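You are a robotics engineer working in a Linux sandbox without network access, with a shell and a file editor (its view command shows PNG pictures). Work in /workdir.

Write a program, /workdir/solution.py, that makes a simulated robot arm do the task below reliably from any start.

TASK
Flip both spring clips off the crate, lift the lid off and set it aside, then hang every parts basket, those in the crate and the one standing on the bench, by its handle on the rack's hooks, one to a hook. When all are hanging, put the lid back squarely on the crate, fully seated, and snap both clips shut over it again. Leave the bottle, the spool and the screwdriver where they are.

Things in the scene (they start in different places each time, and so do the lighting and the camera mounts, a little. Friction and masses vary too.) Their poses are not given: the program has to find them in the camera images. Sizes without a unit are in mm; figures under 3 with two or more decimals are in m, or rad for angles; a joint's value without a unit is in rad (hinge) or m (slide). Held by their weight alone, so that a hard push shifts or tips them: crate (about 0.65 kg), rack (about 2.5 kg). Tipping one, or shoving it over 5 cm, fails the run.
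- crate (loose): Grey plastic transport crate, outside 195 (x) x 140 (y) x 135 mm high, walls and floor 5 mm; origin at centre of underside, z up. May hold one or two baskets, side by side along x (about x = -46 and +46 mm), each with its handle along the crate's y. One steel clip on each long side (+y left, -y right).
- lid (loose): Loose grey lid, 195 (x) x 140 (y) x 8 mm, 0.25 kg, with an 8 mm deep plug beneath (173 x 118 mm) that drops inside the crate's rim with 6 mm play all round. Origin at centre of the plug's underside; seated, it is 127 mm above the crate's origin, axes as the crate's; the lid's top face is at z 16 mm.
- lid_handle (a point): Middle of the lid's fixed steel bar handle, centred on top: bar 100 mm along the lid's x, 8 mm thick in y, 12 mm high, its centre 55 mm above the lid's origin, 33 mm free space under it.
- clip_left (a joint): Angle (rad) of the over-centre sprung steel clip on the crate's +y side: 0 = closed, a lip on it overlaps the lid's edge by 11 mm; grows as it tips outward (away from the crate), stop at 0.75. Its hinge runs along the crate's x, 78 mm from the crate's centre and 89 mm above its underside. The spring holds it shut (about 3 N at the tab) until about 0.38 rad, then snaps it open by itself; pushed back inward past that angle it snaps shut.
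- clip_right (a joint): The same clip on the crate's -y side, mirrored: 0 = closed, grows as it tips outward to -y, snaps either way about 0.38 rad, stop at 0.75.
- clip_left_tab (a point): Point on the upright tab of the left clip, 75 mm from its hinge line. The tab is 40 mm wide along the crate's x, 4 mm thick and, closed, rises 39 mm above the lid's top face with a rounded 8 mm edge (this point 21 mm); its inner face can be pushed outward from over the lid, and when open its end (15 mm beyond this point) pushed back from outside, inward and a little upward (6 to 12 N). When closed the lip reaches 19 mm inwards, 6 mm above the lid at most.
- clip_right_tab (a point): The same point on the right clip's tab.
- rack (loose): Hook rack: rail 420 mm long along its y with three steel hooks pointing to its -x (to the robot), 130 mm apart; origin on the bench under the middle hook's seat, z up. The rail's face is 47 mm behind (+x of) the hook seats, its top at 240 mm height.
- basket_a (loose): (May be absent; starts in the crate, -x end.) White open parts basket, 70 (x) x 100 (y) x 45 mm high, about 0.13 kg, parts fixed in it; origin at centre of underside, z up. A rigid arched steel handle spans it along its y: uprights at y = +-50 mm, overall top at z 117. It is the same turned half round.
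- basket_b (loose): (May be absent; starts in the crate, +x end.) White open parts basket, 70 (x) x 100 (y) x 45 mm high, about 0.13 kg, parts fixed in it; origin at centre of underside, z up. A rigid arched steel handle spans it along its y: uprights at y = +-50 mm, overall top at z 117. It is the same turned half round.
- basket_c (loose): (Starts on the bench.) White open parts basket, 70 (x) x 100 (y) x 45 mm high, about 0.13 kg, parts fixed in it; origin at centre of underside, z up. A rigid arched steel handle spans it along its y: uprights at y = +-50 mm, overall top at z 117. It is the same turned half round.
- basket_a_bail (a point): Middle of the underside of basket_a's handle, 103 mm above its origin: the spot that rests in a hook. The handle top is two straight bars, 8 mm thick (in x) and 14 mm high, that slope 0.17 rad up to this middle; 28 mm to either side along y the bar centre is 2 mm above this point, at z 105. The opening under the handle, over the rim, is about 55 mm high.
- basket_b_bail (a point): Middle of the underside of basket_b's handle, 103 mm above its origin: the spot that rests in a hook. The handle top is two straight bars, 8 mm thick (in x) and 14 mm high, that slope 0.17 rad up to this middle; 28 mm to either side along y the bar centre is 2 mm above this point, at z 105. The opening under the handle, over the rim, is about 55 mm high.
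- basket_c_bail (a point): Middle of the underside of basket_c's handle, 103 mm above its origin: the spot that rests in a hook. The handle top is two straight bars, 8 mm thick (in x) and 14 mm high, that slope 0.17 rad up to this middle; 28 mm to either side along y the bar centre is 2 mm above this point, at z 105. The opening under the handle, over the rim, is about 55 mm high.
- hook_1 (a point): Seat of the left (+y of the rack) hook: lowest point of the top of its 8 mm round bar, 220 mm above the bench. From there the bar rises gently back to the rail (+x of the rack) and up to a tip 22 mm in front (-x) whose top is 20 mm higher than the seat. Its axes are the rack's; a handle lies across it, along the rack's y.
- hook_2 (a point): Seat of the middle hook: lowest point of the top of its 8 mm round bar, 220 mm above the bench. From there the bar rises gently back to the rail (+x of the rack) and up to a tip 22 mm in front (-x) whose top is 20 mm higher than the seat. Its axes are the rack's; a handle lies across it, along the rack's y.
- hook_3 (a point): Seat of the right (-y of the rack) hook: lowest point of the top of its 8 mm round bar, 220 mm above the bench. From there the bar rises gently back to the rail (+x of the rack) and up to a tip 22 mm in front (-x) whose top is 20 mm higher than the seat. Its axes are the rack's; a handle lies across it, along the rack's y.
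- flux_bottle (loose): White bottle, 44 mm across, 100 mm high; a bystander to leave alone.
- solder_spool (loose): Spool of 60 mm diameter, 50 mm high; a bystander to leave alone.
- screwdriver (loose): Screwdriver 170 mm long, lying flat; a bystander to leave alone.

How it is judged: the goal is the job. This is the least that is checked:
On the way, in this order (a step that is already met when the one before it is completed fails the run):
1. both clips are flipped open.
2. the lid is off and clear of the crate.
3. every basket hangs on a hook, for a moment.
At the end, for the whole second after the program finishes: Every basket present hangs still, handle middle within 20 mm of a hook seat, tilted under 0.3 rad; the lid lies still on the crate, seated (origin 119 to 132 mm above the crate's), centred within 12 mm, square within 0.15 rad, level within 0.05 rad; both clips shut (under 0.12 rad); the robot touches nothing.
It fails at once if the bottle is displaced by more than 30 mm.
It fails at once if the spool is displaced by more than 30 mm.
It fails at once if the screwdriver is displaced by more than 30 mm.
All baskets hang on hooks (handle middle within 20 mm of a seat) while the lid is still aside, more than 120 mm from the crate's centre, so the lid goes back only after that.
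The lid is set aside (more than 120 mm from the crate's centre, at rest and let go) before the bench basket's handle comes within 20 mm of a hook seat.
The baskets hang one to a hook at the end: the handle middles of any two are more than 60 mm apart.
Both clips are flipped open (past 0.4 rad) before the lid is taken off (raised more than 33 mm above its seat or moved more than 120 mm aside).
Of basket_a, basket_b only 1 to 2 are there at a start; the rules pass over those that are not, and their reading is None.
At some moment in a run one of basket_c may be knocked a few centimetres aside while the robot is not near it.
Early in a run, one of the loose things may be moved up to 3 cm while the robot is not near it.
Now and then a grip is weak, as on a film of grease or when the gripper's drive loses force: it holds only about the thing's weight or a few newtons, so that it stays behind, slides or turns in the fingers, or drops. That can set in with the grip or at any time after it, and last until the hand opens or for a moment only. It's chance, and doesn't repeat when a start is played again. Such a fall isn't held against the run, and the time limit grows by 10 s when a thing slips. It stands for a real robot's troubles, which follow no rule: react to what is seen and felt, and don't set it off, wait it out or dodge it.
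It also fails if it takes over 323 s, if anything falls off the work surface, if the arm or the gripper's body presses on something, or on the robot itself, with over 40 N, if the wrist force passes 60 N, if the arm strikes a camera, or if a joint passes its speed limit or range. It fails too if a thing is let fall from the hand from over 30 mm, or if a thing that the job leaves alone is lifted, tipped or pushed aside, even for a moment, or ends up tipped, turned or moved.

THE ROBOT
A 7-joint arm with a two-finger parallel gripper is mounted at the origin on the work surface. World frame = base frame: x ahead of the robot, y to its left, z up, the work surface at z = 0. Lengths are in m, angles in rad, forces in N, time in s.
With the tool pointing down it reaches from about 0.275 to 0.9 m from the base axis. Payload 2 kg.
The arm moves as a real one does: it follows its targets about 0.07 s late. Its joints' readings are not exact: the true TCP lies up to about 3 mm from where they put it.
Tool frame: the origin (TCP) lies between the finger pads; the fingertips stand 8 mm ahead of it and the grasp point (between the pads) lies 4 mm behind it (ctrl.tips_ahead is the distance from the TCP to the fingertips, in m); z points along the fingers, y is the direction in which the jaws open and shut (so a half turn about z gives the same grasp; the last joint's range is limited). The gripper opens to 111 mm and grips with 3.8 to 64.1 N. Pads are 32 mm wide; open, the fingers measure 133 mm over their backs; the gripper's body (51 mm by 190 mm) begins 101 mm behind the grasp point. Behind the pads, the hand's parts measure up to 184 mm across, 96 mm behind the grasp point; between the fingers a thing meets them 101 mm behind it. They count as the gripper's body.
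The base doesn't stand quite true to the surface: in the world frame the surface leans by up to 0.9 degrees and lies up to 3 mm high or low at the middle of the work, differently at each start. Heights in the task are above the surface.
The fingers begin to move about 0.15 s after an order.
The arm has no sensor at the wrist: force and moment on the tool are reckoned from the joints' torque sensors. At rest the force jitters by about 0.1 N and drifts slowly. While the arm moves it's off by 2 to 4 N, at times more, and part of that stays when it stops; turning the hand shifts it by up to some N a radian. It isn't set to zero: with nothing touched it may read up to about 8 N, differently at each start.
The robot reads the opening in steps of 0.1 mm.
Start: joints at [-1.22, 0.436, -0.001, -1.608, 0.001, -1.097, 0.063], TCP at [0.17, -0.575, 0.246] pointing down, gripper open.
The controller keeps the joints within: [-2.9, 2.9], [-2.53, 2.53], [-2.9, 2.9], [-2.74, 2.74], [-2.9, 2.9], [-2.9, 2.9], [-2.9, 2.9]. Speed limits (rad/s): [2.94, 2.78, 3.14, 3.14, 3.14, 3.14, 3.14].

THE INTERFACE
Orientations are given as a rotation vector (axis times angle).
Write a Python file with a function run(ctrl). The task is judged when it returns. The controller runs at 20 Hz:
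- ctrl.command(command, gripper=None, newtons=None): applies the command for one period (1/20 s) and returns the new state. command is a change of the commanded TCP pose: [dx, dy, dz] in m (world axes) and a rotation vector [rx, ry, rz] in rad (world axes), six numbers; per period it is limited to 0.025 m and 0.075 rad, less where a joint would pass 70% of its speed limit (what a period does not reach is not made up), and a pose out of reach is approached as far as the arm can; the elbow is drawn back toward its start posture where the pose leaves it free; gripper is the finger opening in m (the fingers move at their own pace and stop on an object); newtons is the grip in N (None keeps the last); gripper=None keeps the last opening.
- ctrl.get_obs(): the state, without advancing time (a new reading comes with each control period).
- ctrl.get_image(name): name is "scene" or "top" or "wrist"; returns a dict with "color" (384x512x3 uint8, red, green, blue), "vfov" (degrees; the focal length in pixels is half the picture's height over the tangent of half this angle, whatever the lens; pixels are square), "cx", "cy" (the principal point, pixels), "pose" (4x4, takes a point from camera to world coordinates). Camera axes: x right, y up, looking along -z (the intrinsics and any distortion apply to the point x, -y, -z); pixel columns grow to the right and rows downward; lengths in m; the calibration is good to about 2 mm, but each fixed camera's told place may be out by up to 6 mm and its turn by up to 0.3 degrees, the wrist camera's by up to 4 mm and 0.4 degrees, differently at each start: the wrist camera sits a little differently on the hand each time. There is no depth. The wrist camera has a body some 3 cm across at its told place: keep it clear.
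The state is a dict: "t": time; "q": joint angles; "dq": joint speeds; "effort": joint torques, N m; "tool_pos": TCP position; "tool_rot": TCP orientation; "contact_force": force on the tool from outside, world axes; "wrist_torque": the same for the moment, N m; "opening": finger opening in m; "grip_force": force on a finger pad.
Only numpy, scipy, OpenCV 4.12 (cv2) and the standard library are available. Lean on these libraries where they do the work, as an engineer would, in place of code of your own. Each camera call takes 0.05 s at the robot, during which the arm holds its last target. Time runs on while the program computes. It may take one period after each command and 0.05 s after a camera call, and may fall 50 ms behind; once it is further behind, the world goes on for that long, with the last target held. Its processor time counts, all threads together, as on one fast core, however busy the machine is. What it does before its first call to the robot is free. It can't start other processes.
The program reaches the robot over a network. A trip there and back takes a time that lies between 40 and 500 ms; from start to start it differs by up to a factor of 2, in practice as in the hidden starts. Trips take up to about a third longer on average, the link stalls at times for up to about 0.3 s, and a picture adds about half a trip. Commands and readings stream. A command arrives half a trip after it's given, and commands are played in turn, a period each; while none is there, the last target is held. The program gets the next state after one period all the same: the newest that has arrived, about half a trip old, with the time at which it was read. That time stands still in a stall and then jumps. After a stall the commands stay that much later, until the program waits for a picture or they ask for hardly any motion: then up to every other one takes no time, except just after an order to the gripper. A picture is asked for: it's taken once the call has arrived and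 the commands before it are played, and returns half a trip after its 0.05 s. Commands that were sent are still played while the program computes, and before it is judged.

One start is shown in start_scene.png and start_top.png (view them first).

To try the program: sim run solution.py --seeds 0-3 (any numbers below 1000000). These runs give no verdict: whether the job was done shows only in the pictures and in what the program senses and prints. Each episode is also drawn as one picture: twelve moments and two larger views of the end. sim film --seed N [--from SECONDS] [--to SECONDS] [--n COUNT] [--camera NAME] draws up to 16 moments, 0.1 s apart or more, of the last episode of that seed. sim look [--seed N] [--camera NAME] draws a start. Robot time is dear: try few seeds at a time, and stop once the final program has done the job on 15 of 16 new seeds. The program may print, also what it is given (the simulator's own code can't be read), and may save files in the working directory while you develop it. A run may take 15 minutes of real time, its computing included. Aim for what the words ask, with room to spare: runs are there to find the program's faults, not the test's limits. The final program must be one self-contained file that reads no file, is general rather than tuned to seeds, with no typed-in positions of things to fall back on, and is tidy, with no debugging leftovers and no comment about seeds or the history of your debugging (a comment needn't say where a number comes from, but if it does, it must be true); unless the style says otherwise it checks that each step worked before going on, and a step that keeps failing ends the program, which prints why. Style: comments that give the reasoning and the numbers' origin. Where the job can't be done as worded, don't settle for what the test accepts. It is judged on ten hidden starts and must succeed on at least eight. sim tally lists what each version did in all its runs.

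View /workdir/start_scene.png

View /workdir/start_top.png

```bash
cd /workdir; ls -la; sim --help; nproc; python3 -V; python3 -c "import scipy,numpy;print(scipy.__version__,numpy.__version__)"
```

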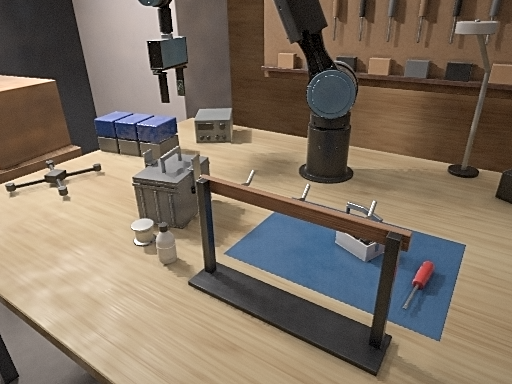

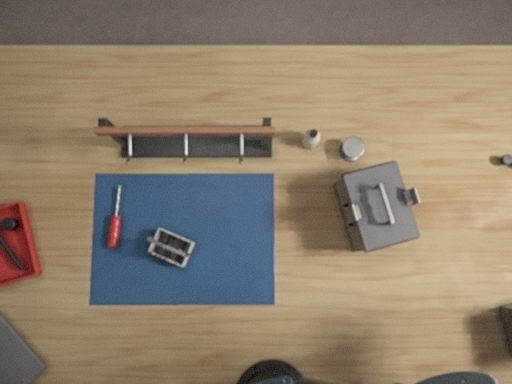

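```text
total 552
drwxr-xr-x  3 agent agent   4096 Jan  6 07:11 .
drwxr-xr-x 23 root  root    4096 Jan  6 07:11 ..
drwxr-xr-x  2 agent agent   4096 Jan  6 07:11 pics
-rw-r--r--  1 agent agent 297970 Jan  1  1970 start_scene.png
-rw-r--r--  1 agent agent 251453 Jan  1  1970 start_top.png
usage: sim [-h] {run,look,film,tally} ...

positional arguments:
  {run,look,film,tally}

options:
  -h, --help            show this help message and exit
4
Python 3.13.15
1.16.1 2.3.5
```

```bash
cd /workdir; for c in run look film tally; do sim $c --help; done; ls pics; for s in 1 2 3 4 5 6; do sim look --seed $s --camera top; done; sim look --seed 1 --camera wrist;sim look --seed 1 --camera scene; ls pics
```

```text
usage: sim run [-h] [--seeds SEEDS] [--film] program

positional arguments:
  program

options:
  -h, --help     show this help message and exit
  --seeds SEEDS
  --film
usage: sim look [-h] [--seed SEED] [--camera CAMERA]

options:
  -h, --help       show this help message and exit
  --seed SEED
  --camera CAMERA
usage: sim film [-h] [--seed SEED] [--from START] [--to STOP] [--n N]
                [--camera CAMERA]

options:
  -h, --help       show this help message and exit
  --seed SEED
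  --from START
  --to STOP
  --n N
  --camera CAMERA
usage: sim tally [-h] [program]

positional arguments:
  program

options:
  -h, --help  show this help message and exit
picture: /workdir/pics/look_1.png
picture: /workdir/pics/look_2.png
picture: /workdir/pics/look_3.png
picture: /workdir/pics/look_4.png
picture: /workdir/pics/look_5.png
picture: /workdir/pics/look_6.png
picture: /workdir/pics/look_7.png
picture: /workdir/pics/look_8.png
look_1.png
look_2.png
look_3.png
look_4.png
look_5.png
look_6.png
look_7.png
look_8.png
```

```bash
cd /workdir; python3 -c "
import cv2,numpy as np
I=[cv2.imread(f'pics/look_{i}.png') for i in range(1,9)]
print([i.shape for i in I])
cv2.imwrite('m.png',np.vstack([np.hstack(I[:3]),np.hstack(I[3:6]),np.hstack([I[6],I[7],I[7]*0])]))"
```

View /workdir/m.png

```text
[(384, 512, 3), (384, 512, 3), (384, 512, 3), (384, 512, 3), (384, 512, 3), (384, 512, 3), (384, 512, 3), (384, 512, 3)]
```

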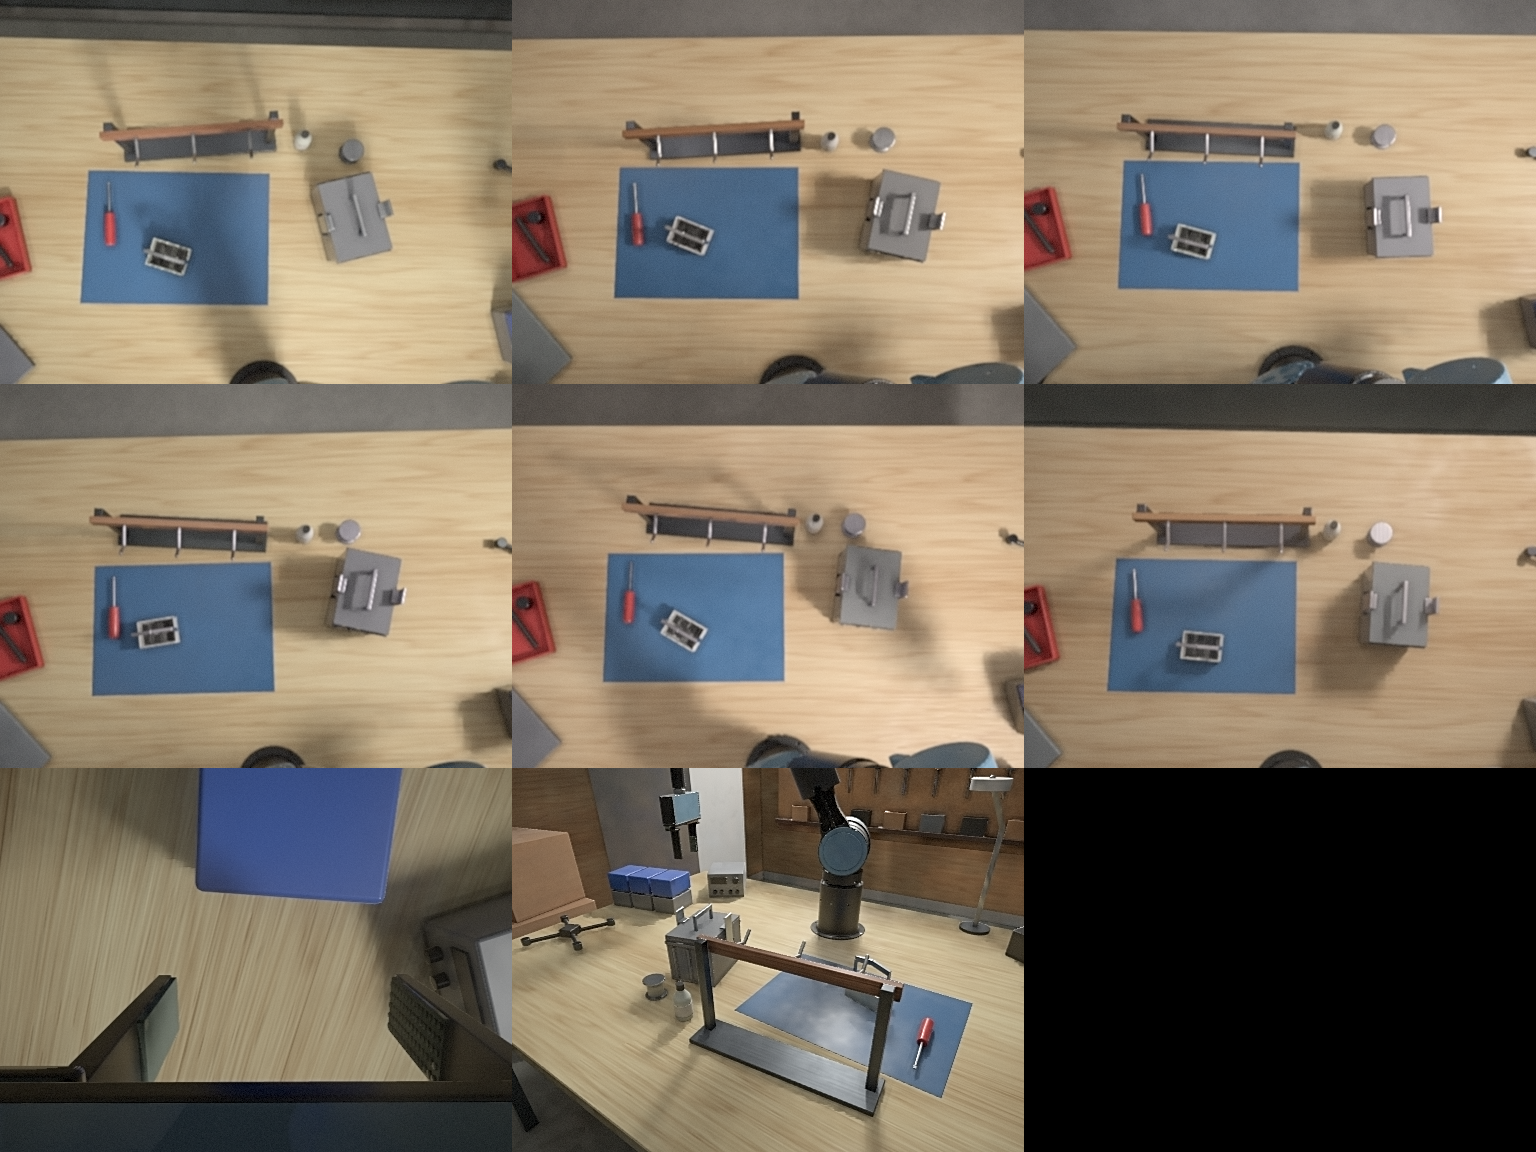

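```bash
cd /workdir; mkdir -p d; cat > p0.py <<'E'
import numpy as np, pickle, time
def run(ctrl):
    np.set_printoptions(precision=4,suppress=True)
    o=ctrl.get_obs(); print(o); print(ctrl.tips_ahead,[a for a in dir(ctrl) if a[0]!='_'])
    D={}
    for n in ['top','scene','wrist']:
        im=ctrl.get_image(n); D[n]=im
        print(n,{k:v for k,v in im.items() if k!='color'}, ctrl.get_obs()['t'])
    D['obs']=o
    for i in range(12):
        o=ctrl.command([0,0,0.005 if i<4 else 0,0,0,0]); print(o['t'],o['tool_pos'],o['contact_force'])
    pickle.dump(D,open('d/p0.pkl','wb'))
E
sim run p0.py --seeds 1
```

```text
seed 1: ran (2.73 s)
  peaks (forces smoothed over 0.04 s; joint_speed as a share of its limit): {'wrist_N': 1.36, 'joint_speed': 0.07}
  printed:
    {'t': 0.0, 'q': array([-1.2196,  0.4363, -0.0011, -1.609 ,  0.0007, -1.0971,  0.063 ]), 'dq': array([-0.0007, -0.0001,  0.0009,  0.001 ,  0.0004,  0.0002,  0.0003]), 'effort': array([  1.0016, -45.8623,  -1.7676,  13.2553,  -0.5122,  -0.4613,
             0.0178]), 'tool_pos': array([ 0.1697, -0.5751,  0.2462]), 'tool_rot': array([-2.5157,  1.8808,  0.001 ]), 'contact_force': array([ 0.099 , -3.7093, -1.2836]), 'wrist_torque': array([ 0.0155, -0.0117,  0.0163]), 'grip_force': 0.0, 'opening': 0.11114199999999999}
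    0.008 ['MotionError', 'command', 'get_image', 'get_obs', 'tips_ahead']
    top {'vfov': 44.7360284133773, 'cx': 255.51163823979016, 'cy': 193.85351422013798, 'pose': array([[ 0.0146,  0.9926, -0.1203,  0.3823],
           [-0.9995,  0.0177,  0.0247,  0.0661],
           [ 0.0267,  0.1199,  0.9924,  1.2752],
           [ 0.    ,  0.    ,  0.    ,  1.    ]])} 0.175
    scene {'vfov': 54.89199728554243, 'cx': 252.70923518485066, 'cy': 190.43144315077313, 'pose': array([[-0.5671, -0.4037,  0.7179,  1.1861],
           [ 0.8236, -0.265 ,  0.5015,  0.4956],
           [-0.0122,  0.8757,  0.4827,  0.5658],
           [ 0.    ,  0.    ,  0.    ,  1.    ]])} 0.4167
    wrist {'vfov': 52.39015429509405, 'cx': 258.1347534497362, 'cy': 185.5612544134898, 'pose': array([[-0.9589,  0.2765,  0.0631,  0.2051],
           [-0.2836, -0.9349, -0.2134, -0.6376],
           [-0.    , -0.2226,  0.9749,  0.4343],
           [ 0.    ,  0.    ,  0.    ,  1.    ]])} 0.6833
    0.7333 [ 0.1697 -0.5751  0.2462] [ 0.0783 -3.6483 -1.2617]
    0.7917 [ 0.1697 -0.5751  0.2462] [ 0.067  -3.5969 -1.3097]
    0.825 [ 0.1697 -0.5751  0.2462] [ 0.0725 -3.7185 -1.2964]
    0.8833 [ 0.1696 -0.5749  0.2464] [ 0.1413 -3.7186 -2.8376]
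    0.9417 [ 0.1693 -0.574   0.2496] [-0.3329 -2.2836 -2.7172]
    0.9833 [ 0.1693 -0.574   0.2538] [-0.334  -2.6092 -1.8865]
    1.025 [ 0.1696 -0.5745  0.2589] [-0.3064 -3.2633 -1.3486]
    1.0833 [ 0.17   -0.5756  0.2658] [ 0.292  -3.4806  0.2453]
    1.1417 [ 0.1704 -0.5767  0.2692] [ 0.7566 -3.6711 -0.3152]
    1.175 [ 0.1704 -0.5766  0.2696] [ 0.6149 -2.5487 -1.1519]
    1.2167 [ 0.1703 -0.5765  0.2694] [ 0.6961 -3.1239 -1.1731]
    1.2833 [ 0.1701 -0.5761  0.2686] [ 0.7821 -3.1184 -0.9816]
seed 1 drawn, picture: /workdir/pics/film_1_1.png
1 run
```

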